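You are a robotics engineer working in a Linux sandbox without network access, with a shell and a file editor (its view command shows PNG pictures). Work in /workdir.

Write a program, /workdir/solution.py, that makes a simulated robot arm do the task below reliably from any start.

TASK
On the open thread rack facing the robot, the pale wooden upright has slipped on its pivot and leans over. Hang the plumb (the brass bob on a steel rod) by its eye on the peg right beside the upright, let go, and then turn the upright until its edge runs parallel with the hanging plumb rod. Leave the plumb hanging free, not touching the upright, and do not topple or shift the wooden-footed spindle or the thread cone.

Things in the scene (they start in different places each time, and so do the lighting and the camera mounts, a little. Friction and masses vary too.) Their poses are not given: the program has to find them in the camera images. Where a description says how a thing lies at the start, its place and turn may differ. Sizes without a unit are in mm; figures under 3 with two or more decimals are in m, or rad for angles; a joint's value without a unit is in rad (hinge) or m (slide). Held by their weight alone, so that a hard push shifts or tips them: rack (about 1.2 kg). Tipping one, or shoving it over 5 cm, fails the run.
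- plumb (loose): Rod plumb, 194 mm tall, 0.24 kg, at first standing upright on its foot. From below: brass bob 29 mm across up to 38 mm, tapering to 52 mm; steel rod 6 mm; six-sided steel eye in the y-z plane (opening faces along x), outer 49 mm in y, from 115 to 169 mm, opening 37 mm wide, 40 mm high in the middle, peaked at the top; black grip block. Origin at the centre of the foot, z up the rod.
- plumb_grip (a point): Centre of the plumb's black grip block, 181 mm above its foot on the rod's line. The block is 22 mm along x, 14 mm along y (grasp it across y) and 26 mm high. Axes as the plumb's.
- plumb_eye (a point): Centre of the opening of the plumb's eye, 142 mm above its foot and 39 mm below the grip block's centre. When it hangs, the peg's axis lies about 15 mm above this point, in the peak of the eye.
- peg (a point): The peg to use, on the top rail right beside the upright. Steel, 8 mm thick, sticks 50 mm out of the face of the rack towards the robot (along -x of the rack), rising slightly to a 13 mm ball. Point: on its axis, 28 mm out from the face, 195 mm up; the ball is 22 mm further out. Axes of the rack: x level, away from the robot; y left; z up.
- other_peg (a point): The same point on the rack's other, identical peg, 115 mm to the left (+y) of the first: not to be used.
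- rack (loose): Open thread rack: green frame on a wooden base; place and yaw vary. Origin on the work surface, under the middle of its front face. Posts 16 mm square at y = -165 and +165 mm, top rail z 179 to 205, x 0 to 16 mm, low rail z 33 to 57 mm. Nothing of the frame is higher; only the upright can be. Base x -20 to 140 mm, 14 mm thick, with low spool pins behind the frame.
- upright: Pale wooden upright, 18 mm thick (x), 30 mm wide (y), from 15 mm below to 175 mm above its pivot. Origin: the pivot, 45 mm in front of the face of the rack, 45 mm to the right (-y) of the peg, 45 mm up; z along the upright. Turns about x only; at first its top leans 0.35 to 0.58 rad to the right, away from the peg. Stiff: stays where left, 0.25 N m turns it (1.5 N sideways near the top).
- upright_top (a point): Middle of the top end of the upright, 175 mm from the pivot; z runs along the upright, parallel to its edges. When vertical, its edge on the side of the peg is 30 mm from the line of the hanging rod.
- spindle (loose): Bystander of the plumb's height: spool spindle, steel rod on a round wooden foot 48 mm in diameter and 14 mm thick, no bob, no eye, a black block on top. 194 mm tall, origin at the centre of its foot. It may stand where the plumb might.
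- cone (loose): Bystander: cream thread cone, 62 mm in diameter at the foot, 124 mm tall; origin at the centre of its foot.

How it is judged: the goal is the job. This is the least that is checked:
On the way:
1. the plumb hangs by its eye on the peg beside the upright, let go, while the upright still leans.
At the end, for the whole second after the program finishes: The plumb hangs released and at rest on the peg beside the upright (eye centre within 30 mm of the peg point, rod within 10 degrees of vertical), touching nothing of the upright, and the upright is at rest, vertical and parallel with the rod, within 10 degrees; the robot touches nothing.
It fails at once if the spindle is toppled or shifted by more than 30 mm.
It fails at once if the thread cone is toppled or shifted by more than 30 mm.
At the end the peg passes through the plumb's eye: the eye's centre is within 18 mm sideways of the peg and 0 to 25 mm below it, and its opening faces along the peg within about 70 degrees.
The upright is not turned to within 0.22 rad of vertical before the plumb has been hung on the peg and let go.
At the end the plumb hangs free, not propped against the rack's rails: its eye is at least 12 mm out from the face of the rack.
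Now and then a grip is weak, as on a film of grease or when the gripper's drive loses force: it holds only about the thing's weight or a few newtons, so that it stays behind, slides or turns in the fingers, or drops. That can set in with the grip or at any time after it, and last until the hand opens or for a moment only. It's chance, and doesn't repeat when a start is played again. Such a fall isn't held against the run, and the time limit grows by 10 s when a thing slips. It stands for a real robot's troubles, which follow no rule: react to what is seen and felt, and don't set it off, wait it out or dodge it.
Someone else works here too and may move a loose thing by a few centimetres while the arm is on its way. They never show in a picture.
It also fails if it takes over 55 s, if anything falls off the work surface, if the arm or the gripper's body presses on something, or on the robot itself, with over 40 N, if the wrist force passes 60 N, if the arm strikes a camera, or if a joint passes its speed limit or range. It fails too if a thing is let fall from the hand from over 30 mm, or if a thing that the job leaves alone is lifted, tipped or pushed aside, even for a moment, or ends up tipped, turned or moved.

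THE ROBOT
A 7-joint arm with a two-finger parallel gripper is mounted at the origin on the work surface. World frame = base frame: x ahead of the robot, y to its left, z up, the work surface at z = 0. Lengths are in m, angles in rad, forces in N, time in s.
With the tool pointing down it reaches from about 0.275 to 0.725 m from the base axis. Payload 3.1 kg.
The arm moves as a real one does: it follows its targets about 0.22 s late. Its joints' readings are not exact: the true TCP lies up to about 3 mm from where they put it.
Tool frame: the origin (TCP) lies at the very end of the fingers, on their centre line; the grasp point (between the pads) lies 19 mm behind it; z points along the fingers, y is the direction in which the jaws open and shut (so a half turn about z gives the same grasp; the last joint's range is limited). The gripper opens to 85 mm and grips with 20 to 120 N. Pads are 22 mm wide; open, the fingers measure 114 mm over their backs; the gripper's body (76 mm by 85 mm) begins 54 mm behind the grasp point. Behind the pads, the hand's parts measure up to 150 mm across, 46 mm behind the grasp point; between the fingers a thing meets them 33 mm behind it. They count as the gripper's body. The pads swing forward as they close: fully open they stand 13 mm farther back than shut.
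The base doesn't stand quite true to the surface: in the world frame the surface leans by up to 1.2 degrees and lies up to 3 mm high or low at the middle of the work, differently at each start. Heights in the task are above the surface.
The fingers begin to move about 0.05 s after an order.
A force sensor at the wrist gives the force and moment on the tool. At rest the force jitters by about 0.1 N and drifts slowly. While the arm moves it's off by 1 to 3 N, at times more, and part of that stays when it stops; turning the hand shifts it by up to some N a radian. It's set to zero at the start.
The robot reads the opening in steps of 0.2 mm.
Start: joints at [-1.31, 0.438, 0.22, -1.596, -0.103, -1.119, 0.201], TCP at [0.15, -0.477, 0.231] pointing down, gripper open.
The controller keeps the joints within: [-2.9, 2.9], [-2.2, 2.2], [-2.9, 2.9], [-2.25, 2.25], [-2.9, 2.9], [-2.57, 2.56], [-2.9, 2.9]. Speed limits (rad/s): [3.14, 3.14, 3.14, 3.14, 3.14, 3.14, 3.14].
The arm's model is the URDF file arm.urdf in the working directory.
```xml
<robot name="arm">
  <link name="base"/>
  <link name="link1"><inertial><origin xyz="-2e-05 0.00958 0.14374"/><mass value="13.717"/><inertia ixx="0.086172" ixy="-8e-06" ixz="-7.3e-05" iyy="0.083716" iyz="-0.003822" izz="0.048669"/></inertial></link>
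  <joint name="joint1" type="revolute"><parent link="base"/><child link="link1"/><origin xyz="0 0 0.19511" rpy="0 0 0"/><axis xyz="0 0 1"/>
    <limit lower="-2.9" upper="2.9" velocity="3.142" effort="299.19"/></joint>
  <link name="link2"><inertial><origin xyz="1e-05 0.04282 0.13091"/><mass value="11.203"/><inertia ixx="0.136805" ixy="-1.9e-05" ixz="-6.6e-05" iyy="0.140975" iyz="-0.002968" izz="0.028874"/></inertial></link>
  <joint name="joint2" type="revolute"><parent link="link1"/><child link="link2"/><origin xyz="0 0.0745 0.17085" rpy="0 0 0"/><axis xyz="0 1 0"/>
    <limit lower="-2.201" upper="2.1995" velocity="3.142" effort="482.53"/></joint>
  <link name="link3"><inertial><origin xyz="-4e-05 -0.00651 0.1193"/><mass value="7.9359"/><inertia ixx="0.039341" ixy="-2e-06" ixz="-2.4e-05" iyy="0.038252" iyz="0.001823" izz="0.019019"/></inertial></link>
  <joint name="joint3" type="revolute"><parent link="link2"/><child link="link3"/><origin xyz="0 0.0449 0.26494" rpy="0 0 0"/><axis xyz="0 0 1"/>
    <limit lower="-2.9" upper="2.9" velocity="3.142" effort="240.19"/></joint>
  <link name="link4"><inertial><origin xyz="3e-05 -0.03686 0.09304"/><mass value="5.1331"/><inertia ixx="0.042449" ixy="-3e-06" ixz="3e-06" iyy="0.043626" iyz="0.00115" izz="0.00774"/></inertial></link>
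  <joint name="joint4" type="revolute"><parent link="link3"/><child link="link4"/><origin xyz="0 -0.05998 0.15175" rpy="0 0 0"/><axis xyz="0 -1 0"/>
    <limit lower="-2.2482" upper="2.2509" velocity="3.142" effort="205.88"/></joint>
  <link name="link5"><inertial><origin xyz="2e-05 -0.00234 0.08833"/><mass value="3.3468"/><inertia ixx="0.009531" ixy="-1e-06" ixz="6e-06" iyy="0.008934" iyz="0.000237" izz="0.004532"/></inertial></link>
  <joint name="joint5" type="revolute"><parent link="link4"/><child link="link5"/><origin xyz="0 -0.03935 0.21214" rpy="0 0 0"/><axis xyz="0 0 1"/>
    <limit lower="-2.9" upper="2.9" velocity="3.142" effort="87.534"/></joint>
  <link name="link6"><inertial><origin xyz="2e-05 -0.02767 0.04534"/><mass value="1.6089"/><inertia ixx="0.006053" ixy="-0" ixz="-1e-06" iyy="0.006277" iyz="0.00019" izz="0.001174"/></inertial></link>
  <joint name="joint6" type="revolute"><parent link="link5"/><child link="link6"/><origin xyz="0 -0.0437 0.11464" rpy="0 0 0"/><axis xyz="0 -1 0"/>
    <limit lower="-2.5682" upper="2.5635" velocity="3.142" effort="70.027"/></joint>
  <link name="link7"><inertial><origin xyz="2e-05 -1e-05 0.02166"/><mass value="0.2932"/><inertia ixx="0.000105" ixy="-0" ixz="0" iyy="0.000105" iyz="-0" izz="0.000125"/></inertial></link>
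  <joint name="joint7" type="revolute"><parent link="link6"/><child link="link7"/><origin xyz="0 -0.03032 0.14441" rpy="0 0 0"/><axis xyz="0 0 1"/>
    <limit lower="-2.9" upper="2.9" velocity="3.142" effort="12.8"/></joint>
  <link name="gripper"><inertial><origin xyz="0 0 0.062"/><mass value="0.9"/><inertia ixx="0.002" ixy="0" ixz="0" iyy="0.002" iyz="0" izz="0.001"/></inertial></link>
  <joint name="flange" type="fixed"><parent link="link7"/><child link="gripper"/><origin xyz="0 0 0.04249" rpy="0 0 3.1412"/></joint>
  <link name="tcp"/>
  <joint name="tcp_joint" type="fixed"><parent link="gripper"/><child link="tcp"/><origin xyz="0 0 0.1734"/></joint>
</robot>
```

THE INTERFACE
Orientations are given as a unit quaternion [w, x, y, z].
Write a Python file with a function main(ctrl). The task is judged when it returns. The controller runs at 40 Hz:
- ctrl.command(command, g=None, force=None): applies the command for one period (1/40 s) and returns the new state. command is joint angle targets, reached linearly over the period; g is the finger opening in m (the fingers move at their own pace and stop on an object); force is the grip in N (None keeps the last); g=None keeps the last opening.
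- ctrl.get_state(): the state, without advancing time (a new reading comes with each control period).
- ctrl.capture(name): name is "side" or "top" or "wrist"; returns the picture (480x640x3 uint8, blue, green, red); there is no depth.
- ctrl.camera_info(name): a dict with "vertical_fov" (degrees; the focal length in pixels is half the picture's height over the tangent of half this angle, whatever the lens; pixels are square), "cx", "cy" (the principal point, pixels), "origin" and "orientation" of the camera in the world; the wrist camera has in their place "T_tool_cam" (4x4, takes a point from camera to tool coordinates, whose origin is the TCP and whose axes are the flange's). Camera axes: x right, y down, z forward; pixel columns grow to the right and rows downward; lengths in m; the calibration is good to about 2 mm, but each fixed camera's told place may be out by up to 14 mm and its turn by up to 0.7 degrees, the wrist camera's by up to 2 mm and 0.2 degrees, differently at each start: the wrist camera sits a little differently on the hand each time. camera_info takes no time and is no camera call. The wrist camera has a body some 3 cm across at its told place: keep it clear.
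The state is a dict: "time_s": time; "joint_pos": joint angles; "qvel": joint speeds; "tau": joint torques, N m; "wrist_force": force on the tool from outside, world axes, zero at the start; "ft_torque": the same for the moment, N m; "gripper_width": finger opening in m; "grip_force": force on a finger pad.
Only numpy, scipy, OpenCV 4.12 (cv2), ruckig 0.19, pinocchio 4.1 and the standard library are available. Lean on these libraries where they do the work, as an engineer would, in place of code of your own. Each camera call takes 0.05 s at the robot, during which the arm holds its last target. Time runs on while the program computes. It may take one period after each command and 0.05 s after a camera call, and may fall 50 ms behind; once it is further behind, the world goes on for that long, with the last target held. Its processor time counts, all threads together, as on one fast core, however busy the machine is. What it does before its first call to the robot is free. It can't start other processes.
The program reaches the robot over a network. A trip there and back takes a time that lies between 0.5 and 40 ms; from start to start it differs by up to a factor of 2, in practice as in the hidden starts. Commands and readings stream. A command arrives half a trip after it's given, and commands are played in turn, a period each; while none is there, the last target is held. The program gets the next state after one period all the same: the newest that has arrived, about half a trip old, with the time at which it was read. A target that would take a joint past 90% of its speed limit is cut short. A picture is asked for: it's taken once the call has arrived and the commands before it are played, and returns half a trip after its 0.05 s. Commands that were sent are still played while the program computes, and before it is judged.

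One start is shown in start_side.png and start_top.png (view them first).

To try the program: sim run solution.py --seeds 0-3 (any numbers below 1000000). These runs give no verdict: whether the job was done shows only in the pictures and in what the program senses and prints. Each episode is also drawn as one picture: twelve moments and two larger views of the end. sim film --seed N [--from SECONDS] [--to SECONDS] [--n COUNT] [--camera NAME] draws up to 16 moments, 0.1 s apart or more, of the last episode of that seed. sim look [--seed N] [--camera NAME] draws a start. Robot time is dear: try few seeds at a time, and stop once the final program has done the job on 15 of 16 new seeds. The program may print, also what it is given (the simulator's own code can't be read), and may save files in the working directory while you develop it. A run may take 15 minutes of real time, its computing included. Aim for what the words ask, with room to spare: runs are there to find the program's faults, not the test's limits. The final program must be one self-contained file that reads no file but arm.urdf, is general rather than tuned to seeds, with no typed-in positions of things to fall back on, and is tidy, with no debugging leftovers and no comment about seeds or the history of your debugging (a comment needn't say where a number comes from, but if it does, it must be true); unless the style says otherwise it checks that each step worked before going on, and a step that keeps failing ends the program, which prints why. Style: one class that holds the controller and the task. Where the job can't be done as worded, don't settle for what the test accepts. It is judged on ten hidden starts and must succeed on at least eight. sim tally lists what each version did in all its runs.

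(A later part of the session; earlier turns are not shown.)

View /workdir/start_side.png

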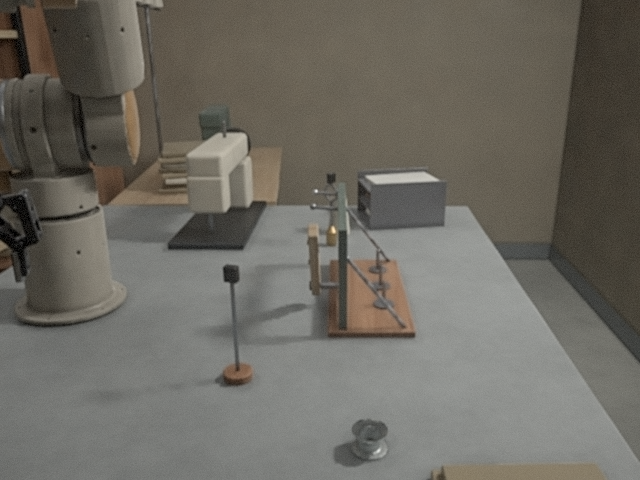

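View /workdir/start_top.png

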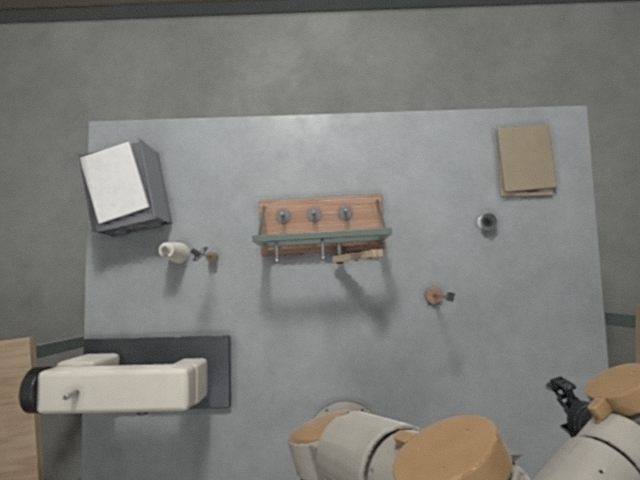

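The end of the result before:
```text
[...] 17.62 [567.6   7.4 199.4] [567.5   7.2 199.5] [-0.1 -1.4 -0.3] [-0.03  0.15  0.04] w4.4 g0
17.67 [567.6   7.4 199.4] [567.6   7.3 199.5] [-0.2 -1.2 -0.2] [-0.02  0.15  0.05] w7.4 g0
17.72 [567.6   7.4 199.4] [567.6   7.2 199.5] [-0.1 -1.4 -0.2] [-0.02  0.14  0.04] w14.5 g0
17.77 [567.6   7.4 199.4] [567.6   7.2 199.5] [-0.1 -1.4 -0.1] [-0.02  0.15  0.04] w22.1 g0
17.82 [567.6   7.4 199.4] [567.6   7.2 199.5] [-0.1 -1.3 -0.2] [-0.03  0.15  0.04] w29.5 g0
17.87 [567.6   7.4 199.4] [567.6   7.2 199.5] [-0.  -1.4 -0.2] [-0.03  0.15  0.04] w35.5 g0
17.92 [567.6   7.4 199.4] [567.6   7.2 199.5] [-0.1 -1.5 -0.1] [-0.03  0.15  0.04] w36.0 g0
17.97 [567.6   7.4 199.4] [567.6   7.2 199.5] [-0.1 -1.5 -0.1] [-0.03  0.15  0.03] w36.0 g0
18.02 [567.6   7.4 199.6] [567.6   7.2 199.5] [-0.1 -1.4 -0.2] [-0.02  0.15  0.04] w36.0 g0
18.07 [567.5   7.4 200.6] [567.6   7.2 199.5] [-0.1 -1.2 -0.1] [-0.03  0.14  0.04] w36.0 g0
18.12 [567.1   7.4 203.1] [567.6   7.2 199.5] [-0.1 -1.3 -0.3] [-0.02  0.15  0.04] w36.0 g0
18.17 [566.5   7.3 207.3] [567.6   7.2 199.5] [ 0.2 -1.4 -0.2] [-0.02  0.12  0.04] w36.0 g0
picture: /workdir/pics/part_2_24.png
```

```bash
cd /workdir; cat solution.py | sed -n 1,330p
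```

```bash
cd /workdir; sed -n 331,640p solution.py
```

```bash
cd /workdir; sed -n '641,$p' solution.py; awk 'length>118{print NR": "length}' solution.py
```

```text
"""Hang the plumb on the rack's peg, then turn the upright parallel to its rod.

The fixed cameras give rough places. Exact poses come from fitting the outlines of
models of the rack and the plumb to pictures from the wrist camera.
Models are written in mm; everything else is in m, rad, N and s.
"""
from collections import namedtuple
from itertools import islice, product

import cv2
import numpy as np
import pinocchio as pin
import ruckig
from scipy.optimize import least_squares
from scipy.spatial import ConvexHull
from scipy.spatial.distance import cdist
from scipy.spatial.transform import Rotation

cv2.setNumThreads(1)

Part = namedtuple("Part", "material vertices planes")      # a convex solid
View = namedtuple("View", "pose focal centre maps tool width")
Pace = namedtuple("Pace", "speed accel turn force")        # force: change that stops the move

PERIOD = 1 / 40
TIP = (0, 0, 0)
FREE = Pace(0.6, 1.8, 2.3, 25.0)
CARRY = Pace(0.13, 0.5, 1.0, 10.0)
NEAR = Pace(0.09, 0.5, 0.8, 7.0)
LIFT = Pace(0.09, 0.5, 0.8, 25.0)
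SWING = Pace(0.25, 0.7, 1.5, 25.0)
LOWER = Pace(0.02, 0.15, 0.2, 2.0)
CREEP = Pace(0.006, 0.1, 0.2, 1.3)

OPEN = 0.085
GRIP_FORCE = 60.0
PAD_HALF_WIDTH = 0.011
TRIES = 4
HOVER = 0.04                # above the grasp, for a close look
CARRY_HEIGHT = 0.025        # of the plumb's foot above the table
STAND_OFF = -0.1            # x in the rack's frame at which the carried plumb lines up with the peg

BOB_HEIGHT, ROD_HEIGHT, EYE_HEIGHT, GRIP_HEIGHT = 0.022, 0.08, 0.142, 0.181
TIP_HEIGHT = 0.174          # fingertips above the plumb's foot: on the block, clear of the eye
BOB_RADIUS, ROD_WIDTH, BLOCK_WIDTH = 0.0145, 0.006, 0.014
EYE_DROP = 0.015            # from the peg's axis to the centre of the hanging eye
PEG = np.array([-0.028, 0.0, 0.195])
PIVOT = np.array([-0.045, -0.045, 0.045])
UPRIGHT_LENGTH, UPRIGHT_HALF_WIDTH = 0.175, 0.015
START_LEAN = (0.35, 0.58)
PUSH_RATE = 0.21
PARALLEL = np.radians(2.0)

# How far a fit may be expected to move the plumb from its guess: x, y, z, yaw, pitch, roll.
STANDING = (0.01, 0.01, 0.002, 0.3, 0.003, 0.003)
PROPPED = (0.01, 0.01, 0.002, 0.3, 0.03, 0.03)
LYING = (0.002, 0.01, 0.01, 0.3, 0.01, 0.1)
IN_HAND = (0.004, 0.002, 0.002, 0.02, 0.05, 0.01)
HANGING = (0.01, 0.002, 0.002, 0.2, 0.02, 0.05)
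FAIR_FIT, GOOD_FIT, SURE_FIT = 0.42, 0.48, 0.58

WORK_AREA = np.array([(x, y) for x in np.arange(0.3, 0.62, 0.025) for y in np.arange(-0.3, 0.31, 0.025)
                      if np.hypot(x, y) > 0.35])
# Grasps on the lying plumb: distance from its foot, thickness there, angle of the hand to the rod.
LYING_GRASPS = [(height, thickness, np.radians(slant))
                for height, thickness, slants in ((0.184, BLOCK_WIDTH, (70, 88, 55)), (0.095, ROD_WIDTH, (72, 58, 84)))
                for slant in slants]
# Balls (x, y, z, radius) in the tool frame that cover the fingers, the camera and the wrist.
HAND_BALLS = np.array([(0, 0, -0.015, 0.025), (0, -0.04, -0.065, 0.033), (0, 0.04, -0.065, 0.033),
                       (0, 0, -0.12, 0.05), (0.084, 0.019, -0.143, 0.03), (0, 0, -0.2, 0.055),
                       (0, 0, -0.28, 0.065), (0, 0, -0.36, 0.09)])


class Failure(Exception):
    """The job cannot go on."""


class Setback(Exception):
    """A step went wrong and may be tried again."""


# ---------------------------------------------------------------- geometry

def frame(xyz=(0, 0, 0), yaw=0.0, pitch=0.0, roll=0.0):
    pose = np.eye(4)
    pose[:3, :3] = pin.rpy.rpyToMatrix(float(roll), float(pitch), float(yaw))
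    pose[:3, 3] = xyz
    return pose


def hand(xyz, yaw, pitch=0.0):
    """Tool pointing down; the camera is on the side that yaw points to."""
    return frame(xyz, yaw, pitch, np.pi)


def apply(pose, points):
    return np.asarray(points) @ pose[:3, :3].T + pose[:3, 3]


def relative(base, pose):
    return np.linalg.solve(base, pose)


def heading(vector):
    return np.arctan2(vector[1], vector[0])


def angles_of(pose):
    """Yaw, pitch and roll."""
    return pin.rpy.matrixToRpy(pose[:3, :3].copy())[::-1]


def wrap(angle):
    return (angle + np.pi) % (2 * np.pi) - np.pi


def solid(material, vertices):
    vertices = np.asarray(vertices, float) / 1000
    return Part(material, vertices, np.unique(ConvexHull(vertices).equations.round(6), axis=0))


def box(material, xs, ys, zs, bevel=0.0):
    centre, half = np.mean([xs, ys, zs], axis=1), np.ptp([xs, ys, zs], axis=1) / 2
    corners = [centre + np.multiply(signs, half - bevel * (1 - axis))
               for signs in product((-1, 1), repeat=3) for axis in np.eye(3)]
    return solid(material, np.unique(corners, axis=0))


def turned(material, start, end, profile, sides):
    """Solid of revolution; the profile lists (share of the way from start to end, radius)."""
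    axis = np.subtract(end, start)
    u, v = np.linalg.svd(axis[None])[2][1:]
    angles = np.arange(sides) * 2 * np.pi / sides
    ring = np.outer(np.cos(angles), u) + np.outer(np.sin(angles), v)
    return solid(material, np.vstack([start + s * axis + r * ring for s, r in profile]))


def bar(start, end, radius):
    return turned("steel", start, end, [(0, radius), (1, radius)], 10)


def ball(centre, radius):
    rings = [((1 - np.cos(a)) / 2, radius * np.sin(a)) for a in np.linspace(0.3, np.pi - 0.3, 5)]
    up = np.array([0, 0, radius])
    return turned("steel", centre - up, centre + up, rings, 12)


RACK = [box("wood", (-20, 140), (-180, 180), (0, 14)),
        box("green", (0, 16), (-173, 173), (179, 205)),
        box("green", (0, 16), (-165, 165), (33, 57)),
        *[box("green", (0, 16), (y - 8, y + 8), (14, 179)) for y in (-165, 165)],
        box("colour", (0, 16), (-173, 173), (204.9, 205)),      # the rails' top faces
        box("colour", (0, 16), (-157, 157), (56.9, 57)),
        *[bar((0, y, 192), (-50, y, 197), 4) for y in (0, 115)],
        *[ball((-50, y, 197), 6.5) for y in (0, 115)]]
UPRIGHT = [box("wood", (-9, 9), (-15, 15), (-15, 175), bevel=1.0)]
EYE = [(0, 24.8 * np.sin(a), 142 + 24 * np.cos(a)) for a in np.arange(7) * np.pi / 3]
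PLUMB = [turned("brass", (0, 0, 0), (0, 0, 52), [(0, 14.5), (38 / 52, 14.5), (1, 4)], 16),
         box("black", (-11, 11), (-7, 7), (168, 194), bevel=1.5),
         bar((0, 0, 52), (0, 0, 117), 3),
         *[bar(a, b, 3) for a, b in zip(EYE, EYE[1:])]]
FINGER = [box("hand", (-12, 12), (-8, 8), (-60, 1))]
LINKAGE = [box("hand", (-22, 22), (-80, 80), (-90, -35))]
TOP_GRASP = hand((0, 0, TIP_HEIGHT), 0, -0.15)      # slanted, so that the arm reaches a far peg


def mount_error(x):
    return frame((x[0], x[1], 0), 0, x[2], x[3])


def rack_poses(x, view=None):
    """Poses of rack and upright for x = place, yaw, pitch, roll and the upright's lean.

    Four further parameters, if given, are the error of the wrist camera's mount.
    """
    rack = frame(x[:3], *x[3:6])
    if len(x) > 7:
        rack = view.pose @ relative(view.pose @ mount_error(x[7:]), rack)
    return [rack, rack @ frame(PIVOT, roll=x[6])]


def nudged(plumb, x, height):
    """The plumb shifted by x[:3] and turned by x[3:6] about a point on its rod."""
    return plumb @ frame(x[:3] + (0, 0, height), *x[3:6]) @ frame((0, 0, -height))


# ---------------------------------------------------------------- pictures

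def material_maps(image):
    """Likeness of each pixel to each material, from colour ratios that shadows leave alone."""
    smooth = cv2.GaussianBlur(image.astype(np.float32), (0, 0), 0.8)
    blue, green, red = cv2.split(cv2.log(smooth + 4))
    warm, verdant, light = red - blue, green - (red + blue) / 2, (red + green + blue) / 3
    table = (np.abs(warm[::4, ::4]) < 0.25) & (light[::4, ::4] > np.log(50))
    warm, verdant, light = (c - np.median(c[::4, ::4][table]) for c in (warm, verdant, light))
    return {"green": np.clip((verdant - 0.3 * np.maximum(warm, 0)) / 0.1, 0, 1),
            "wood": np.clip(warm / 0.45, 0, 1.5),
            "brass": np.clip(warm / 0.3, 0, 1) * np.clip((verdant + 0.02) / 0.03, 0, 1),
            "black": np.clip(-light / 0.6, 0, 1),
            "steel": np.maximum(-light / 0.5, -0.2),
            "colour": smooth / 100}


def project(view, points):
    local = (np.asarray(points) - view.pose[:3, 3]) @ view.pose[:3, :3]
    return view.centre + view.focal * local[..., :2] / np.maximum(local[..., 2:], 0.01)


def sample(image, pixels, border=cv2.BORDER_CONSTANT):
    return cv2.remap(image, pixels.astype(np.float32), None, cv2.INTER_LINEAR, borderMode=border)


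def blobs(view, material, level, table, height):
    """(place on the table, area in m^2, mean likeness) of each patch of a material."""
    likeness = view.maps[material]
    _, labels, stats, centres = cv2.connectedComponentsWithStats((likeness > level).astype(np.uint8))
    sums = np.bincount(labels.ravel(), likeness.ravel())
    camera = relative(table, view.pose)
    found = []
    for count, centre, total in zip(stats[1:, cv2.CC_STAT_AREA], centres[1:], sums[1:]):
        ray = camera[:3, :3] @ np.append((centre - view.centre) / view.focal, 1)
        depth = (height - camera[2, 3]) / ray[2]
        if count >= 6 and depth > 0:
            found.append(((camera[:3, 3] + depth * ray)[:2], count * (depth / view.focal) ** 2, total / count))
    return found


def hidden(points, eye, part):
    """Which of the points the part hides from the eye, all in the part's frame."""
    normals, offsets = part.planes[:, :3], part.planes[:, 3] + 3e-4
    rate = (points - eye) @ normals.T
    with np.errstate(divide="ignore", invalid="ignore"):
        crossing = -(normals @ eye + offsets) / rate
    enter = np.where(rate < 0, crossing, 0).max(axis=1)
    return enter < np.minimum(np.where(rate >= 0, crossing, 1).min(axis=1), 1)


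def hand_bodies(view):
    if view.tool is None:
        return []
    back = -0.013 * (view.width / OPEN) ** 2
    return [(LINKAGE, view.tool @ frame((0, 0, back))),
            *[(FINGER, view.tool @ frame((0, s * (view.width / 2 + 0.007), back))) for s in (-1, 1)]]


def placed(poses, owner, points):
    poses = np.asarray(poses)[owner]
    return np.einsum("nij,nj->ni", poses[:, :3, :3], points) + poses[:, :3, 3]


def outline(view, bodies, poses, others=()):
    """Visible points on the parts' silhouettes: body, material, point, outward normal, pixel."""
    rows = []
    for index, (body, pose) in enumerate(zip(bodies, poses)):
        for part in body:
            pixels = project(view, apply(pose, part.vertices))
            hull = cv2.convexHull(pixels.astype(np.float32), returnPoints=False).ravel()
            hull = np.append(hull, hull[0])
            sides = np.diff(pixels[hull], axis=0)
            lengths = np.linalg.norm(sides, axis=1) + 1e-9
            ends = np.cumsum(lengths)
            along = np.arange(0, ends[-1], max(5.0, ends[-1] / 200))
            k = np.searchsorted(ends, along)
            share = ((ends[k] - along) / lengths[k])[:, None]
            rows.append((np.full(len(k), index), np.full(len(k), part.material),
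                         share * part.vertices[hull[k]] + (1 - share) * part.vertices[hull[k + 1]],
                         sides[k][:, ::-1] * (1, -1) / lengths[k, None]))
    owner, material, points, normals = (np.concatenate(column) for column in zip(*rows))
    world = placed(poses, owner, points)
    pixels = project(view, world)
    keep = np.all((pixels > 6) & (pixels < (633, 473)), axis=1)
    for body, pose in [*zip(bodies, poses), *others, *hand_bodies(view)]:
        inverse = np.linalg.inv(pose)
        local, eye = apply(inverse, world), apply(inverse, view.pose[:3, 3])
        for part in body:
            keep[keep] = ~hidden(local[keep], eye, part)
    return owner[keep], material[keep], points[keep], normals[keep], pixels[keep]


def find_edges(view, material, pixels, normals, reach):
    """Offset along each normal, and strength, of the best edge of that material within reach."""
    if reach <= 4:      # close in, plain contrast places the green frame's edges best
        material = np.where(material == "green", "colour", material)
    steps = np.arange(-reach - 1, reach + 2)
    grid = pixels[:, None] + steps[:, None] * normals[:, None]
    steps = steps[1:-1]
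    strength = np.zeros((len(pixels), len(steps)))
    for name in np.unique(material):
        profile = sample(view.maps[name], grid[material == name], cv2.BORDER_REPLICATE)
        drop = profile[:, :-2] - profile[:, 2:]
        strength[material == name] = np.linalg.norm(drop, axis=2) if name == "colour" else np.maximum(drop, 0)
    if reach > 6:
        strength[material == "colour"] = 0
    best = np.argmax(strength * np.exp(-0.5 * (steps / reach) ** 2), axis=1).clip(1, len(steps) - 2)
    before, peak, after = (strength[np.arange(len(best)), best + i] for i in (-1, 0, 1))
    vertex = 0.5 * (after - before) / np.maximum(2 * peak - before - after, 1e-6)
    return steps[best] + vertex.clip(-1, 1), peak


def fit(views, bodies, poses_of, guess, spread, reach, others=()):
    """Adjust the parameters until the bodies' outlines lie on the pictures' edges.

    spread says how far each parameter may be expected from the guess, and reach how many
    pixels off the outlines may start. Returns the parameters and, for each material, the
    share of its outline that lies on an edge.
    """
    guess, spread = np.array(guess, float), np.array(spread, float)
    x = guess
    for reach in [r for r in (36, 24, 16, 12, 8, 6, 5, 3, 3) if r <= reach]:
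        matches, weights, materials = [], [], []
        for view in views:
            owner, material, points, normals, pixels = outline(view, bodies, poses_of(x, view), others)
            offset, strength = find_edges(view, material, pixels, normals, reach)
            matches.append((view, owner, points, normals, pixels + offset[:, None] * normals))
            weights.append(np.minimum(strength / 0.3, 1) * (strength > 0.08) * np.where(material == "steel", 0.6, 1))
            materials.append(material)
        weight, material = np.concatenate(weights), np.concatenate(materials)

        def errors(x):
            return np.concatenate([
                ((project(view, placed(poses_of(x, view), owner, points)) - edges) * normals).sum(axis=1)
                for view, owner, points, normals, edges in matches])

        def residuals(x):
            error = errors(x)
            softened = error / (1 + (error / max(1.0, reach / 4)) ** 2) ** 0.4
            return np.append(1.5 / reach * weight * softened, (x - guess) / spread)

        x = least_squares(residuals, x, x_scale=spread, max_nfev=8, ftol=1e-3).x
    on_edge = (weight > 0) & (np.abs(errors(x)) < 2)
```

```text
    return x, {name: on_edge[material == name].sum() / max(np.sum(material == name), 8)
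               for name in ("green", "wood", "brass", "black", "steel")}


def scan_for_rack(view, table, xs, ys, yaws):
    """The place and yaw on the table, among those given, that best explain the rack's colours."""
    along = np.linspace(-0.165, 0.165, 12)
    probes = [("green", 2, [(0.008, y, 0.2) for y in along]),
              ("wood", 1, [(x, y, 0.014) for x in (-0.012, 0.13) for y in along]),
              ("wood", 1, [(x, y, 0.014) for x in (-0.012, 0.06, 0.12) for y in (-0.17, 0.17)]),
              ("wood", -1, [(x, y, 0.014) for x in (-0.012, 0.06, 0.12) for y in (-0.192, 0.192)])]
    places = np.array([(x, y, 0) for x in xs for y in ys])
    scores = [sum(weight * sample(view.maps[name], project(
        view, apply(table, places[:, None] + apply(frame(yaw=yaw), points)))).mean(axis=1)
        for name, weight, points in probes) for yaw in yaws]
    k, n = np.unravel_index(np.argmax(scores), np.shape(scores))
    return table @ frame(places[n], yaws[k])


# ---------------------------------------------------------------- timing

def extent(change):
    """Distance and angle covered by a change of the tool's coordinates."""
    return np.linalg.norm(change[:3]) + 1e-6, np.abs(change[3:]).max() + 1e-6


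def profile(change, pace):
    """Share of a move done after each period, with limited speed, acceleration and jerk."""
    distance, angle = extent(change)
    accel = min(pace.accel / distance, 2.5 * pace.turn / angle)
    request = ruckig.InputParameter(1)
    request.current_position, request.target_position = [0.0], [1.0]
    request.max_velocity = [min(pace.speed / distance, pace.turn / angle)]
    request.max_acceleration, request.max_jerk = [accel], [10 * accel]
    motion = ruckig.Trajectory(1)
    ruckig.Ruckig(1).calculate(request, motion)
    times = np.linspace(0, motion.duration, int(motion.duration / PERIOD) + 2)[1:]
    return [motion.at_time(t)[0][0] for t in times]


def coarse(change):
    distance, angle = extent(change)
    return np.linspace(0, 1, int(max(distance / 0.05, angle / 0.2)) + 2)[1:]


# ---------------------------------------------------------------- the task

class PlumbTask:
    """Holds the controller and does the job."""

    def __init__(self, ctrl):
        self.ctrl = ctrl
        self.model = pin.buildModelFromUrdf("arm.urdf")
        self.data = self.model.createData()
        self.tcp = self.model.getFrameId("tcp")
        self.state = ctrl.get_state()
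        self.joints = np.array(self.state["joint_pos"])    # the last target
        self.forces = [np.array(self.state["wrist_force"])]
        self.opening, self.grip = OPEN, GRIP_FORCE
        self.held_width = None      # finger opening on the plumb, while it is held
        self.firm = False           # whether that grip has kept its force
        self.mount = np.eye(4)      # correction to the wrist camera's told pose
        self.table = np.eye(4)      # the work surface, with the world's x and y
        self.rack, self.lean = None, np.mean(START_LEAN)
        self.places = []            # where on the table the plumb may be
        self.bystanders = []

    # ---- the arm

    def forward(self, joints):
        pin.framesForwardKinematics(self.model, self.data, np.asarray(joints))
        return self.data.oMf[self.tcp].homogeneous.copy()

    def inverse(self, pose, elbow, joints):
        """Joints near those given that reach the pose with the third joint at elbow."""
        for _ in range(20):
            now = self.forward(joints)
            error = np.r_[pose[:3, 3] - now[:3, 3], pin.log3(pose[:3, :3] @ now[:3, :3].T), elbow - joints[2]]
            if np.abs(error).max() < 1e-5:
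                if np.all(np.abs(joints) < self.model.upperPositionLimit - 0.03):
                    return joints
                break
            jacobian = pin.computeFrameJacobian(self.model, self.data, joints, self.tcp, pin.LOCAL_WORLD_ALIGNED)
            joints = joints + np.linalg.solve(np.vstack([jacobian, np.eye(7)[2]]), error).clip(-0.3, 0.3)
        raise Setback(f"{pose[:3, 3].round(3)} is out of the arm's reach")

    def coordinates(self, pose, elbow, pivot):
        """Place of the pivot, yaw, pitch, roll and elbow; the yaw is unwrapped to suit the last joint."""
        yaw, pitch, roll = angles_of(pose @ frame(roll=-np.pi))
        outward = heading(pose[:3, 3])
        return np.r_[apply(pose, pivot), outward + wrap(yaw - outward), pitch, roll, elbow]

    def way(self, joints, goal, timing, pivot):
        """Joint path to the goal on which the pivot, a point in the tool frame, moves straight.

        timing turns the change of coordinates into the shares of the way at which to sample it.
        """
        start = self.coordinates(self.forward(joints), joints[2], pivot)
        change = self.coordinates(goal, 0.0, pivot) - start
        path = [joints]
        for c in start + np.outer(timing(change), change):
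            pose = frame(c[:3], *c[3:6]) @ frame(roll=np.pi) @ frame(np.negative(pivot))
            path.append(self.inverse(pose, c[6], path[-1]))
        return np.array(path)

    def plan(self, goal, pace, pivot):
        """Joint targets, one for each period, slowed down where the joints would be too fast."""
        path = self.way(self.joints, goal, lambda change: profile(change, pace), pivot)
        haste = np.abs(np.diff(path, axis=0) / (PERIOD * self.model.velocityLimit)).max() / 0.75
        if haste > 4:
            raise Setback("the move passes a singular pose of the arm")
        ticks = np.linspace(0, len(path) - 1, int(np.ceil((len(path) - 1) * max(haste, 1))) + 1)[1:]
        return np.column_stack([np.interp(ticks, np.arange(len(path)), q) for q in path.T])

    def rehearse(self, joints, moves):
        """Coarse joint path through (goal, pivot) moves, or None if the arm cannot follow them."""
        path = np.array([joints])
        try:
            for goal, pivot in moves:
                path = np.vstack([path, self.way(path[-1], goal, coarse, pivot)[1:]])
        except Setback:
            return None
        return path if np.abs(np.diff(path, axis=0)).max() < 0.6 else None

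    def step(self, joints=None):
        if joints is not None:
            self.joints = joints
        self.state = self.ctrl.command(self.joints, self.opening, self.grip)
        self.forces = self.forces[-7:] + [np.array(self.state["wrist_force"])]
        if self.held_width is not None and self.state["gripper_width"] < self.held_width / 2:
            self.held_width = None
            raise Setback("the plumb slipped out of the fingers")
        if self.held_width is not None and self.firm and self.state["grip_force"] < self.grip / 4:
            self.firm = False
            raise Setback("the grip has lost its force")

    def wait(self, seconds):
        for _ in range(round(seconds / PERIOD)):
            self.step()

    def tool(self):
        return self.forward(self.state["joint_pos"])

    def settle(self, tolerance=0.001):
        """Wait until the tool has caught up with its target."""
        goal = self.forward(self.joints)
        for _ in range(48):
            self.step()
            error = relative(goal, self.tool())
            if np.linalg.norm(error[:3, 3]) + 0.2 * np.linalg.norm(pin.log3(error[:3, :3])) < tolerance:
                return

    def follow(self, path, force):
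        """Play joint targets. Returns False, having stopped, if the wrist force changes by that much."""
        rest = np.mean(self.forces, axis=0)
        for joints in path:
            self.step(joints)
            if np.linalg.norm(np.mean(self.forces[-3:], axis=0) - rest) > force:
                self.step(np.array(self.state["joint_pos"]))
                return False
        return True

    def advance(self, goal, pace, pivot=TIP):
        return self.follow(self.plan(goal, pace, pivot), pace.force)

    def move(self, goal, pace, pivot=TIP):
        if not self.advance(goal, pace, pivot):
            raise Setback("the hand met something on its way")

    def raised(self, pose, rise):
        return frame(rise * self.table[:3, 2]) @ pose

    def shifted(self, rise):
        """The present target, raised along the surface's normal."""
        return self.raised(self.forward(self.joints), rise)

    def rise_to(self, height, pace=FREE):
        rise = height - relative(self.table, self.forward(self.joints))[2, 3]
        if rise > 0.002:
            self.move(self.shifted(rise), pace)

    def touch_down(self, depth, pace):
        """Lower the hand until its load is borne. Returns whether it was, within that depth."""
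        self.settle()
        self.wait(0.1)
        goal, laden = self.shifted(-depth), np.mean(self.forces, axis=0)[2]
        for _ in range(TRIES):
            path = self.plan(goal, pace, TIP)
            arrived = self.follow([*path, *[path[-1]] * 10], pace.force)
            self.wait(0.1)
            if np.mean(self.forces[-4:], axis=0)[2] - laden > 1.2:
                return True
            if arrived:
                break
        return False

    def set_fingers(self, opening, force=GRIP_FORCE):
        """Order an opening and wait until the fingers stand still."""
        self.opening, self.grip = opening, force
        widths = []
        while len(widths) < 8 or (np.ptp(widths[-4:]) > 0.0003 and len(widths) < 60):
            self.step()
            widths.append(self.state["gripper_width"])
        return widths[-1]

    # ---- seeing

    def look(self, camera="wrist"):
        if camera == "wrist":
            self.settle(0.0015)
        maps = material_maps(self.ctrl.capture(camera))
        self.state = self.ctrl.get_state()
        info = self.ctrl.camera_info(camera)
        if camera == "wrist":
            tool = self.tool()
            pose = tool @ info["T_tool_cam"] @ self.mount
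        else:
            tool, pose = None, frame(info["origin"])
            pose[:3, :3] = Rotation.from_quat(info["orientation"], scalar_first=True).as_matrix()
        focal = 240 / np.tan(np.radians(info["vertical_fov"]) / 2)
        return View(pose, focal, np.array([info["cx"], info["cy"]]), maps, tool, self.state["gripper_width"])

    def rack_bodies(self):
        return [(RACK, self.rack), (UPRIGHT, self.rack @ frame(PIVOT, roll=self.lean))]

    def fit_rack(self, views, reach, tilt, lean, others=()):
        """Bring the rack's pose and the upright's lean up to date. Returns whether they fit.

        tilt and lean say how uncertain those angles are. Two views, taken with the hand
        turned round, also correct the camera's mount.
        """
        guess = [*self.rack[:3, 3], *angles_of(self.rack), self.lean]
        spread = [0.03, 0.03, max(tilt / 3, 0.002), 0.1, tilt, tilt, lean]
        if len(views) > 1:
            guess, spread = guess + [0] * 4, spread + [0.004, 0.004, 0.002, 0.002]
        x, support = fit(views, [RACK, UPRIGHT], rack_poses, guess, spread, reach, others)
        if support["green"] + support["wood"] + 0.5 * support["steel"] < 1.1:
            return False
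        self.rack, self.lean = rack_poses(x[:7])[0], x[6]
        if len(views) > 1:
            self.mount = self.mount @ mount_error(x[7:])
        return True

    def search_rack(self, view, tilt, lean, others=()):
        """Find the rack anew within some centimetres of where it was last seen."""
        last, offsets = relative(self.table, self.rack), np.arange(-0.07, 0.071, 0.005)
        self.rack = scan_for_rack(view, self.table, last[0, 3] + offsets, last[1, 3] + offsets,
                                  heading(last[:, 0]) + np.linspace(-0.24, 0.24, 17))
        if self.fit_rack([view], 36, tilt, lean, others):
            return True
        self.rack = self.table @ last
        return False

    def track_rack(self, view, plumb, lean=0.002):
        """Follow the rack, should it have shifted. Returns whether it was made out."""
        others = [(PLUMB, plumb)]
        return self.fit_rack([view], 16, 0.002, lean, others) or self.search_rack(view, 0.002, lean, others)

    def under_rack(self, place, margin):
        x, y, _ = apply(relative(self.rack, self.table), [*place, 0])
        return abs(x - 0.06) < 0.08 + margin and abs(y) < 0.18 + margin

    def bob_places(self, view):
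        """Places on the table where the view shows something like the bob, likeliest first."""
        spots = [(likeness * min(area, 5e-4), place)
                 for place, area, likeness in blobs(view, "brass", 0.4, self.table, BOB_HEIGHT)
                 if 5e-5 < area < 2.2e-3 and place[0] > 0.24 and np.linalg.norm(place) < 0.8
                 and not self.under_rack(place, 0.0)]
        return [place for _, place in sorted(spots, key=lambda spot: -spot[0])]

    def fit_plumb(self, view, guess, spread, height=GRIP_HEIGHT, reach=12):
        """The plumb's pose near the guess, and how well it fits, from 0 to 1."""
        x, support = fit([view], [PLUMB], lambda x, _: [nudged(guess, x, height)], np.zeros(6), spread, reach,
                         self.rack_bodies())
        quality = np.mean([support[name] for name in ("brass", "black", "steel")])
        return nudged(guess, x, height), min(quality, 3 * support["steel"], 2 * support["black"])

    def block_bearings(self, view, bob, tilts, azimuths):
        """The two (tilt, azimuth) from the bob at which the view shows most like a black block."""
        tilt, azimuth = (grid.ravel() for grid in np.meshgrid(tilts, azimuths))
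        axes = np.column_stack([np.sin(tilt) * np.cos(azimuth), np.sin(tilt) * np.sin(azimuth), np.cos(tilt)])
        blocks = apply(self.table, bob + (GRIP_HEIGHT - BOB_HEIGHT) * axes)
        ring = np.array([(np.cos(a), np.sin(a)) for a in np.arange(10) * np.pi / 5]) @ view.pose[:3, :2].T
        inner, outer = (sample(view.maps["black"], project(view, blocks[:, None] + radius * ring)).mean(axis=1)
                        for radius in (0.007, 0.022))
        first = np.argmax(inner - outer)
        second = np.argmax(np.where(np.linalg.norm(blocks - blocks[first], axis=1) > 0.015, inner - outer, -1))
        return [(tilt[k], azimuth[k]) for k in (first, second)]

    def postures(self, view, place):
        """Yield guesses and their spread for a plumb with its bob there: upright, propped and lying."""
        def tipped(bob, tilt, azimuth, spin):
            return self.table @ frame(bob, azimuth, tilt) @ frame((0, 0, -BOB_HEIGHT), spin)

        spins, azimuths = np.arange(12) * np.pi / 12, np.radians(np.arange(0, 360, 2))
        bob = np.append(place, BOB_HEIGHT)
        yield [tipped(bob, 0, 0, spin) for spin in spins], STANDING
        for bearing in self.block_bearings(view, bob, np.radians(np.arange(1, 21)), azimuths):
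            yield [tipped(bob, *bearing, spin) for spin in spins], PROPPED
        bob = np.append(place, BOB_RADIUS)
        for bearing in self.block_bearings(view, bob, [np.pi / 2 + 0.02], azimuths):
            yield [tipped(bob, *bearing, 0)], LYING

    def plumb_in_view(self, view):
        """The pose of the plumb on the table that fits the view best, or None."""
        def edginess(guess):
            _, material, _, normals, pixels = outline(view, [PLUMB[1:]], [guess])
            return np.minimum(find_edges(view, material, pixels, normals, 5)[1], 0.4).sum() / max(len(pixels), 40)

        best, best_quality = None, GOOD_FIT
```

```text
        for place in self.bob_places(view)[:3]:
            for guesses, spread in self.postures(view, place):
                for guess in sorted(guesses, key=edginess)[-2:]:
                    plumb, quality = self.fit_plumb(view, guess, spread, BOB_HEIGHT)
                    if quality > best_quality:
                        best, best_quality = plumb, quality
                if best_quality > SURE_FIT:
                    return best
        return best

    def plumb_in_hand(self, view, expected, slack=1.0):
        """The plumb's pose in the tool frame, or None unless it is close to that expected."""
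        guess = view.tool @ expected
        plumb, quality = self.fit_plumb(view, guess, IN_HAND)
        marks = [(0, 0, EYE_HEIGHT), (0, 0, BOB_HEIGHT)]
        eye, bob = np.linalg.norm(project(view, apply(plumb, marks)) - project(view, apply(guess, marks)), axis=1)
        if quality < FAIR_FIT or eye > 4 * slack or bob > 10 * slack:       # pixels
            return None
        return relative(view.tool, plumb)

    def check_hold(self, view, held, slack=1.0):
        held = self.plumb_in_hand(view, held, slack)
        if held is None:
            raise Setback("the plumb slid in the fingers")
        return held

    # ---- keeping clear

    def obstacles(self):
        """Balls (x, y, z, radius) over the table that cover the rack and the bystanders."""
        ys, zs = np.linspace(-0.165, 0.165, 12), np.linspace(0.02, 0.19, 7)
        rack = [(x, y, z) for y in ys for x, z in ((0, 0.01), (0.06, 0.01), (0.12, 0.01), (0.008, 0.045), (0.008, 0.19))]
        rack += [(0.008, y, z) for y in ys[[0, -1]] for z in zs] + [(-0.04, y, PEG[2]) for y in (0, 0.115)]
        rack += [*apply(frame(PIVOT, roll=self.lean), [(0, 0, z - 0.02) for z in zs])]
        return np.array([(*centre, 0.014) for centre in apply(relative(self.table, self.rack), rack)]
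                        + [(*place, z, 0.035) for place in self.bystanders for z in zs[:-1]])

    def elbow_room(self, places):
        """Level distance from places on the table to the nearest obstacle."""
        x, y, _, radius = self.obstacles().T
        return (np.hypot(places[..., :1] - x, places[..., 1:] - y) - radius).min(axis=-1)

    def detour(self, start, goal):
        """The via point of the shortest way across the table that keeps clear of things."""
        vias = np.vstack([(start + goal) / 2, WORK_AREA])
        share = np.linspace(0, 1, 10)[:, None, None]
        ways = np.concatenate([start + share * (vias - start), vias + share * (goal - vias)])
        crowding = np.maximum(0.075 - self.elbow_room(ways[1:]), 0) / 0.015
        steps = np.linalg.norm(np.diff(ways, axis=0), axis=2)
        return vias[np.argmin((steps * (1 + crowding ** 2)).sum(axis=0))]

    def clearance(self, path, balls):
        """Least gap along a joint path from balls fixed in the tool frame to the obstacles and the table.

        The first ball, at the fingertips, may touch the table.
        """
        obstacles, least = self.obstacles(), np.inf
        for joints in path:
            centres = apply(relative(self.table, self.forward(joints)), balls[:, :3])
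            if np.any((centres[:, 0] < 0.3) & (centres[:, 1] > 0.18) | (np.abs(centres[:, 1]) > 0.45)):
                return -np.inf      # outside the work area, where other things stand
            least = min(least, (cdist(centres, obstacles[:, :3]) - balls[:, 3:] - obstacles[:, 3]).min(),
                        (centres[1:, 2] - balls[1:, 3]).min())
        return least

    # ---- finding things

    def front_side(self):
        """The way round in which the last joint can turn the camera furthest to the robot's side."""
        return 1 if heading(self.rack[:3, 3]) > heading(self.rack[:, 0]) else -1

    def look_from_front(self):
        self.opening = OPEN
        self.rise_to(0.26)
        side = self.front_side()
        goal = self.rack @ hand((-0.08, -0.03 - 0.01 * side, 0.29), side * 2.7, 0.26)
        if self.rehearse(self.joints, [(goal, TIP)]) is None:       # too far out to turn the hand
            self.move(frame(-0.07 * self.rack[:3, 0]) @ self.forward(self.joints), FREE)
        self.move(goal, FREE)
        return self.look()

    def survey(self):
        """Find the rack, the surface and the bystanders, and note where the plumb may be."""
        top, side = self.look("top"), self.look("side")
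        self.rack = scan_for_rack(top, self.table, np.arange(0.35, 0.8, 0.01), np.arange(-0.3, 0.3, 0.01),
                                  np.linspace(-0.6, 0.6, 17))
        if not self.fit_rack([top], 8, 0.003, 0.2):
            raise Setback("the top camera does not show the rack")
        self.places = self.bob_places(top)[:2] + self.bob_places(side)[:1]
        self.bystanders = [place for place, area, _ in blobs(top, "wood", 0.13, self.table, 0.03)
                           if 1.7e-3 < area < 9e-3 and not self.under_rack(place, 0.03)]
        self.rise_to(0.26)
        self.move(self.rack @ hand((-0.11, 0, 0.34), 0, -0.35), FREE)
        above = self.look()
        if not (self.search_rack(above, 0.015, 0.2) and self.fit_rack([above, self.look_from_front()], 24, 0.015, 0.2)):
            raise Setback("the rack does not match the wrist camera's pictures")
        normal = self.rack[:3, 2]
        self.table = self.rack @ frame(yaw=-heading(self.rack[:, 0]))
        self.table[:3, 3] = normal * (normal @ self.rack[:3, 3])

    def pose_over(self, place):
        place = place * np.clip(np.linalg.norm(place), 0.36, 0.64) / np.linalg.norm(place)
        return self.table @ hand((*place, 0.30), heading(place))

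    def find_plumb(self):
        """Look at the likely places, then along the front of the rack, until the plumb is seen."""
        peg, *along = apply(relative(self.table, self.rack), [PEG, *[(-0.125, y, 0) for y in (0, -0.25, 0.25)]])[:, :2]
        in_the_open = [place for place in self.places if np.linalg.norm(place - peg) > 0.08]
        self.opening = OPEN
        for place in in_the_open + along:
            self.rise_to(0.26)
            self.move(self.pose_over(place), FREE)
            plumb = self.plumb_in_view(self.look())
            if plumb is not None:
                self.places = [relative(self.table, plumb)[:2, 3]]
                return plumb
        raise Setback("the plumb is not to be seen standing or lying on the table")

    def hanging_plumb(self):
        """Look at the rack from the front. Returns the plumb in the rack's frame if it hangs on the peg."""
        view = self.look_from_front()
        rest = frame(PEG - (0, 0, EYE_DROP + EYE_HEIGHT))
        if not self.track_rack(view, self.rack @ rest, lean=0.2):
            raise Failure("the rack cannot be made out from the front")
        for out in (0.0, 0.012, -0.012):
            plumb, quality = self.fit_plumb(view, self.rack @ frame((-out, 0, 0)) @ rest, HANGING,
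                                            EYE_HEIGHT + EYE_DROP, 16)
            if quality > FAIR_FIT:
                return relative(self.rack, plumb)
        return None

    # ---- handling the plumb

    def close_on(self, thickness, force):
        width = self.set_fingers(0.0, force)
        if not thickness - 0.004 < width < thickness + 0.002:
            raise Setback(f"the fingers closed to {1000 * width:.0f} mm, not on the plumb")
        self.held_width, self.firm = width, True

    def release(self):
        """Open gently, draw the fingers back, and remember the place."""
        self.held_width = None
        self.settle()
        self.places = [relative(self.table, self.tool())[:2, 3]]
        for opening in self.state["gripper_width"] + np.linspace(0, 0.005, 12):
            self.opening = opening
            self.step()
        self.set_fingers(max(self.opening, 0.036))
        self.move(self.forward(self.joints) @ frame((0, 0, -0.05)), SWING)

    def reach_for(self, plumb):
        """Bring the open fingers round the standing plumb's block, following it if it is moved."""
        hover = HOVER
        for _ in range(2 * TRIES):
            if plumb[:3, 0] @ self.rack[:3, 0] < 0:
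                plumb = plumb @ frame(yaw=np.pi)
            room = self.elbow_room(relative(self.table, plumb)[:2, 3])
            self.opening = float(np.clip(2 * (room - 0.03), 0.04, 0.07))
            self.move(self.raised(plumb @ TOP_GRASP, hover), FREE if hover else NEAR)
            view = self.look()
            seen, quality = self.fit_plumb(view, plumb, STANDING)
            if quality > GOOD_FIT and np.linalg.norm((seen - plumb)[:2, 3]) < (0.008 if hover else 0.004):
                if not hover:
                    return
                plumb, hover = seen, 0.0
                continue
            self.rise_to(TIP_HEIGHT + HOVER, CARRY)
            plumb, hover = self.plumb_in_view(view), HOVER
            if plumb is None or not self.stands(plumb):
                raise Setback("the plumb no longer stands under the hand")
        raise Setback("the plumb does not keep still")

    def pick(self, plumb):
        """Grasp the standing plumb by its block and lift it. Returns its pose in the tool frame."""
        self.reach_for(plumb)
        self.close_on(BLOCK_WIDTH, GRIP_FORCE)
        held = self.plumb_in_hand(self.look(), np.linalg.inv(TOP_GRASP), slack=3.0)
        if held is None:
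            raise Setback("the block does not sit well between the pads")
        self.move(self.shifted(CARRY_HEIGHT), LIFT)
        return self.check_hold(self.look(), held, slack=1.5)     # the block settles as the foot lifts

    def hang(self, held):
        """Carry the plumb to the peg, thread its eye, lower it until the peg bears it and let go."""
        def at(x, foot_height):
            return self.rack @ frame((x, 0, foot_height)) @ np.linalg.inv(held)

        start, goal = (relative(self.table, pose) for pose in (self.forward(self.joints), at(STAND_OFF, CARRY_HEIGHT)))
        via = goal.copy()
        via[:2, 3] = self.detour(start[:2, 3], goal[:2, 3])
        if np.linalg.norm((via - (start + goal) / 2)[:2, 3]) > 0.001:
            self.move(self.table @ via, CARRY)
        self.move(self.table @ goal, CARRY)
        threading = PEG[2] - EYE_HEIGHT
        for x in (-0.072, PEG[0]):
            view = self.look()
            held = self.check_hold(view, held)
            if not self.track_rack(view, view.tool @ held) and x == PEG[0]:
                raise Setback("the peg cannot be made out in front of the eye")
            self.move(at(x, threading), NEAR)
        # A plumb that slides in the fingers from here on comes to rest on the peg.
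        if self.plumb_in_hand(self.look(), held) is not None:
            self.move(at(PEG[0], threading - EYE_DROP + 0.005), NEAR)
        if not self.touch_down(0.014, CREEP) and self.plumb_in_hand(self.look(), held) is not None:
            self.move(at(PEG[0], threading), NEAR)
            self.move(at(STAND_OFF, threading), NEAR)
            raise Setback("the peg did not take the plumb's weight")
        self.release()

    def stands(self, plumb):
        return plumb[:3, 2] @ self.table[:3, 2] > 0.9

    def raisings(self, plumb):
        """Yield the ways the arm can stand the lying plumb up: clearance, grasp and moves."""
        lying = relative(self.table, plumb)
        lying = frame(lying[:3, 3], heading(lying[:, 2]), np.arccos(lying[2, 2]))
        middle = apply(lying, (0, 0, ROD_HEIGHT))[:2]
        spots = WORK_AREA[::3][self.elbow_room(WORK_AREA[::3]) > 0.08]
        spots = spots[np.argsort(np.linalg.norm(spots - middle, axis=1))][:48:6]
        for (height, thickness, slant), flip in product(LYING_GRASPS, (np.pi, 0)):
            depth = (apply(lying, (0, 0, height))[2] - 0.004 - PAD_HALF_WIDTH * np.cos(slant)) / np.sin(slant)
            grasp = frame((0, 0, height), pitch=-slant) @ hand((0, 0, -depth), flip)
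            rod = apply(np.linalg.inv(grasp), [(0, 0, z) for z in (BOB_HEIGHT, ROD_HEIGHT, EYE_HEIGHT, GRIP_HEIGHT)])
            balls = np.vstack([HAND_BALLS, np.column_stack([rod, [BOB_RADIUS] * 4])])
            take = self.table @ lying @ grasp
            reach = [(self.raised(take, 0.22), TIP), (take @ frame((0, 0, -0.05)), TIP), (take, TIP),
                     (self.raised(take, 0.03), TIP)]
            path = self.rehearse(self.joints, reach)
            room = -1 if path is None else self.clearance(path, HAND_BALLS)
            if room < 0:
                continue
            for spot, turn in product(spots, np.radians((90, -90, 120, -120, 60, -60, 150, -150))):
                bob = self.table @ frame((*spot, BOB_HEIGHT + 0.02), heading(spot) + turn)
                flat, stand = (bob @ frame(pitch=p) @ frame((0, 0, -BOB_HEIGHT)) @ grasp for p in (np.pi / 2, 0))
                moves = [(flat, rod[1]), (stand, rod[0])]
                raising = self.rehearse(path[-1], moves)
                if raising is None:
                    continue
                back = self.raised(stand, -0.02) @ frame((0, 0, -0.05))
                leaving = self.rehearse(raising[-1], [(back, TIP), (self.raised(back, 0.26 - height), TIP),
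                                                      (self.pose_over(spot), TIP)])
                if leaving is not None:
                    gap = min(room, self.clearance(raising, balls), self.clearance(leaving, HAND_BALLS))
                    yield gap, thickness, reach + moves

    def stand_up(self, plumb):
        """Take the lying plumb, carry it to where the arm has room, and swing it onto its foot."""
        best = (0.0, None, None)
        for option in islice(self.raisings(plumb), 150):
            best = max(best, option, key=lambda o: o[0])
            if best[0] > 0.012:
                break
        _, thickness, moves = best
        if moves is None:
            raise Failure("the fallen plumb lies where the hand cannot raise it")
        self.opening = thickness + 0.028
        for (goal, pivot), pace in zip(moves[:3], (FREE, FREE, NEAR)):
            self.move(goal, pace, pivot)
        self.settle()
        self.close_on(thickness, 110.0)
        for goal, pivot in moves[3:]:
            self.move(goal, SWING, pivot)
        self.move(self.shifted(-0.01), NEAR)
        if not self.touch_down(0.02, LOWER):
            raise Setback("the plumb's foot did not meet the table")
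        self.release()

    def by_peg(self, distance):
        return np.linalg.norm((relative(self.rack, self.tool())[:3, 3] - PEG)[:2]) < distance

    def put_down(self):
        """After a setback, lower the plumb onto the peg or the table if it is still held, and let go."""
        try:
            if self.held_width is not None:
                threaded = self.by_peg(0.017)
                if self.by_peg(0.055) and not threaded:
                    out = STAND_OFF - relative(self.rack, self.forward(self.joints))[0, 3]
                    self.move(frame(out * self.rack[:3, 0]) @ self.forward(self.joints), NEAR)
                height = relative(self.table, self.forward(self.joints))[2, 3]
                self.touch_down(0.02 if threaded else np.clip(height - 0.008, 0, 0.065), LOWER)
        except Setback as reason:
            print(f"While putting it down, {reason}.")
        self.release()

    def hang_plumb(self):
        """Get the plumb onto the peg, wherever setbacks leave it. Returns its pose in the rack's frame."""
        for _ in range(TRIES):
            try:
                plumb = self.find_plumb()
                if not self.stands(plumb):
                    self.stand_up(plumb)
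                    plumb = self.find_plumb()
                if not self.stands(plumb):
                    raise Setback("the plumb fell over again")
                self.hang(self.pick(plumb))
            except Setback as reason:
                print(f"Setback: {reason}.")
                self.put_down()
            plumb = self.hanging_plumb() if self.by_peg(0.035) else None
            if plumb is not None:
                return plumb
        raise Failure(f"the plumb is not on the peg after {TRIES} tries")

    # ---- the upright

    def push_upright(self, target):
        """Turn the upright towards the peg, with the side of the shut fingers on its top corner.

        The fingers creep upward as they push, so that their friction helps to turn it, and
        for a far rack they slant away from the robot, which keeps the arm within its reach.
        """
        def at(lean, depth):
            corner = apply(frame(PIVOT, roll=lean), (0, -UPRIGHT_HALF_WIDTH, UPRIGHT_LENGTH))
            tips = hand((0, -PAD_HALF_WIDTH, -depth), self.front_side() * np.pi / 2)
            return self.rack @ frame(corner, pitch=-slant) @ tips

        slant = np.interp(np.linalg.norm(self.rack[:2, 3]), (0.52, 0.7), (0, 0.3))
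        start = self.lean + 0.06
        self.opening = 0.0
        self.move(at(start, -0.05), FREE)
        self.move(at(start, 0.016), CARRY)
        path = [self.joints]
        periods = int(max(1.0, (start - target) / PUSH_RATE) / PERIOD)
        for share in (1 - np.cos(np.linspace(0, np.pi, periods))) / 2:
            path.append(self.inverse(at(start + share * (target - start), 0.016 - 0.008 * share), 0.0, path[-1]))
        if self.follow(path, NEAR.force):
            self.settle()
        corner = relative(self.rack, self.tool())[1, 3] + PAD_HALF_WIDTH
        self.lean = min(self.lean, np.arcsin((PIVOT[1] - UPRIGHT_HALF_WIDTH - corner) / UPRIGHT_LENGTH))
        self.move(at(self.lean + 0.05, 0.005), NEAR)
        self.move(at(self.lean + 0.08, -0.04), SWING)

    def straighten(self, plumb):
        """Push and look again until the upright runs parallel with the hanging rod."""
        for pushes_left in range(TRIES, -1, -1):
            if plumb is None:
                raise Failure("the plumb no longer hangs on the peg")
            rod = np.arctan2(-plumb[1, 2], plumb[2, 2])
            print(f"The upright leans {np.degrees(self.lean - rod):.1f} degrees from the rod.")
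            if abs(self.lean - rod) < PARALLEL:
                return
            if self.lean < rod or not pushes_left:
                raise Failure("the upright cannot be brought parallel with the rod")
            try:
                self.push_upright(rod)
            except Setback as reason:
                print(f"Setback: {reason}.")
            plumb = self.hanging_plumb()

    def run(self):
        for tries_left in range(TRIES - 1, -1, -1):
            try:
                self.survey()
                break
            except Setback as reason:
                if not tries_left:
                    raise
                print(f"Setback: {reason}.")
        self.straighten(self.hang_plumb())
        print("Done: the plumb hangs on the peg and the upright is parallel with it.")


def main(ctrl):
    try:
        PlumbTask(ctrl).run()
    except (Failure, Setback) as reason:
        print(f"Giving up: {reason}.")
66: 119
672: 121
735: 120
747: 119
828: 119
```

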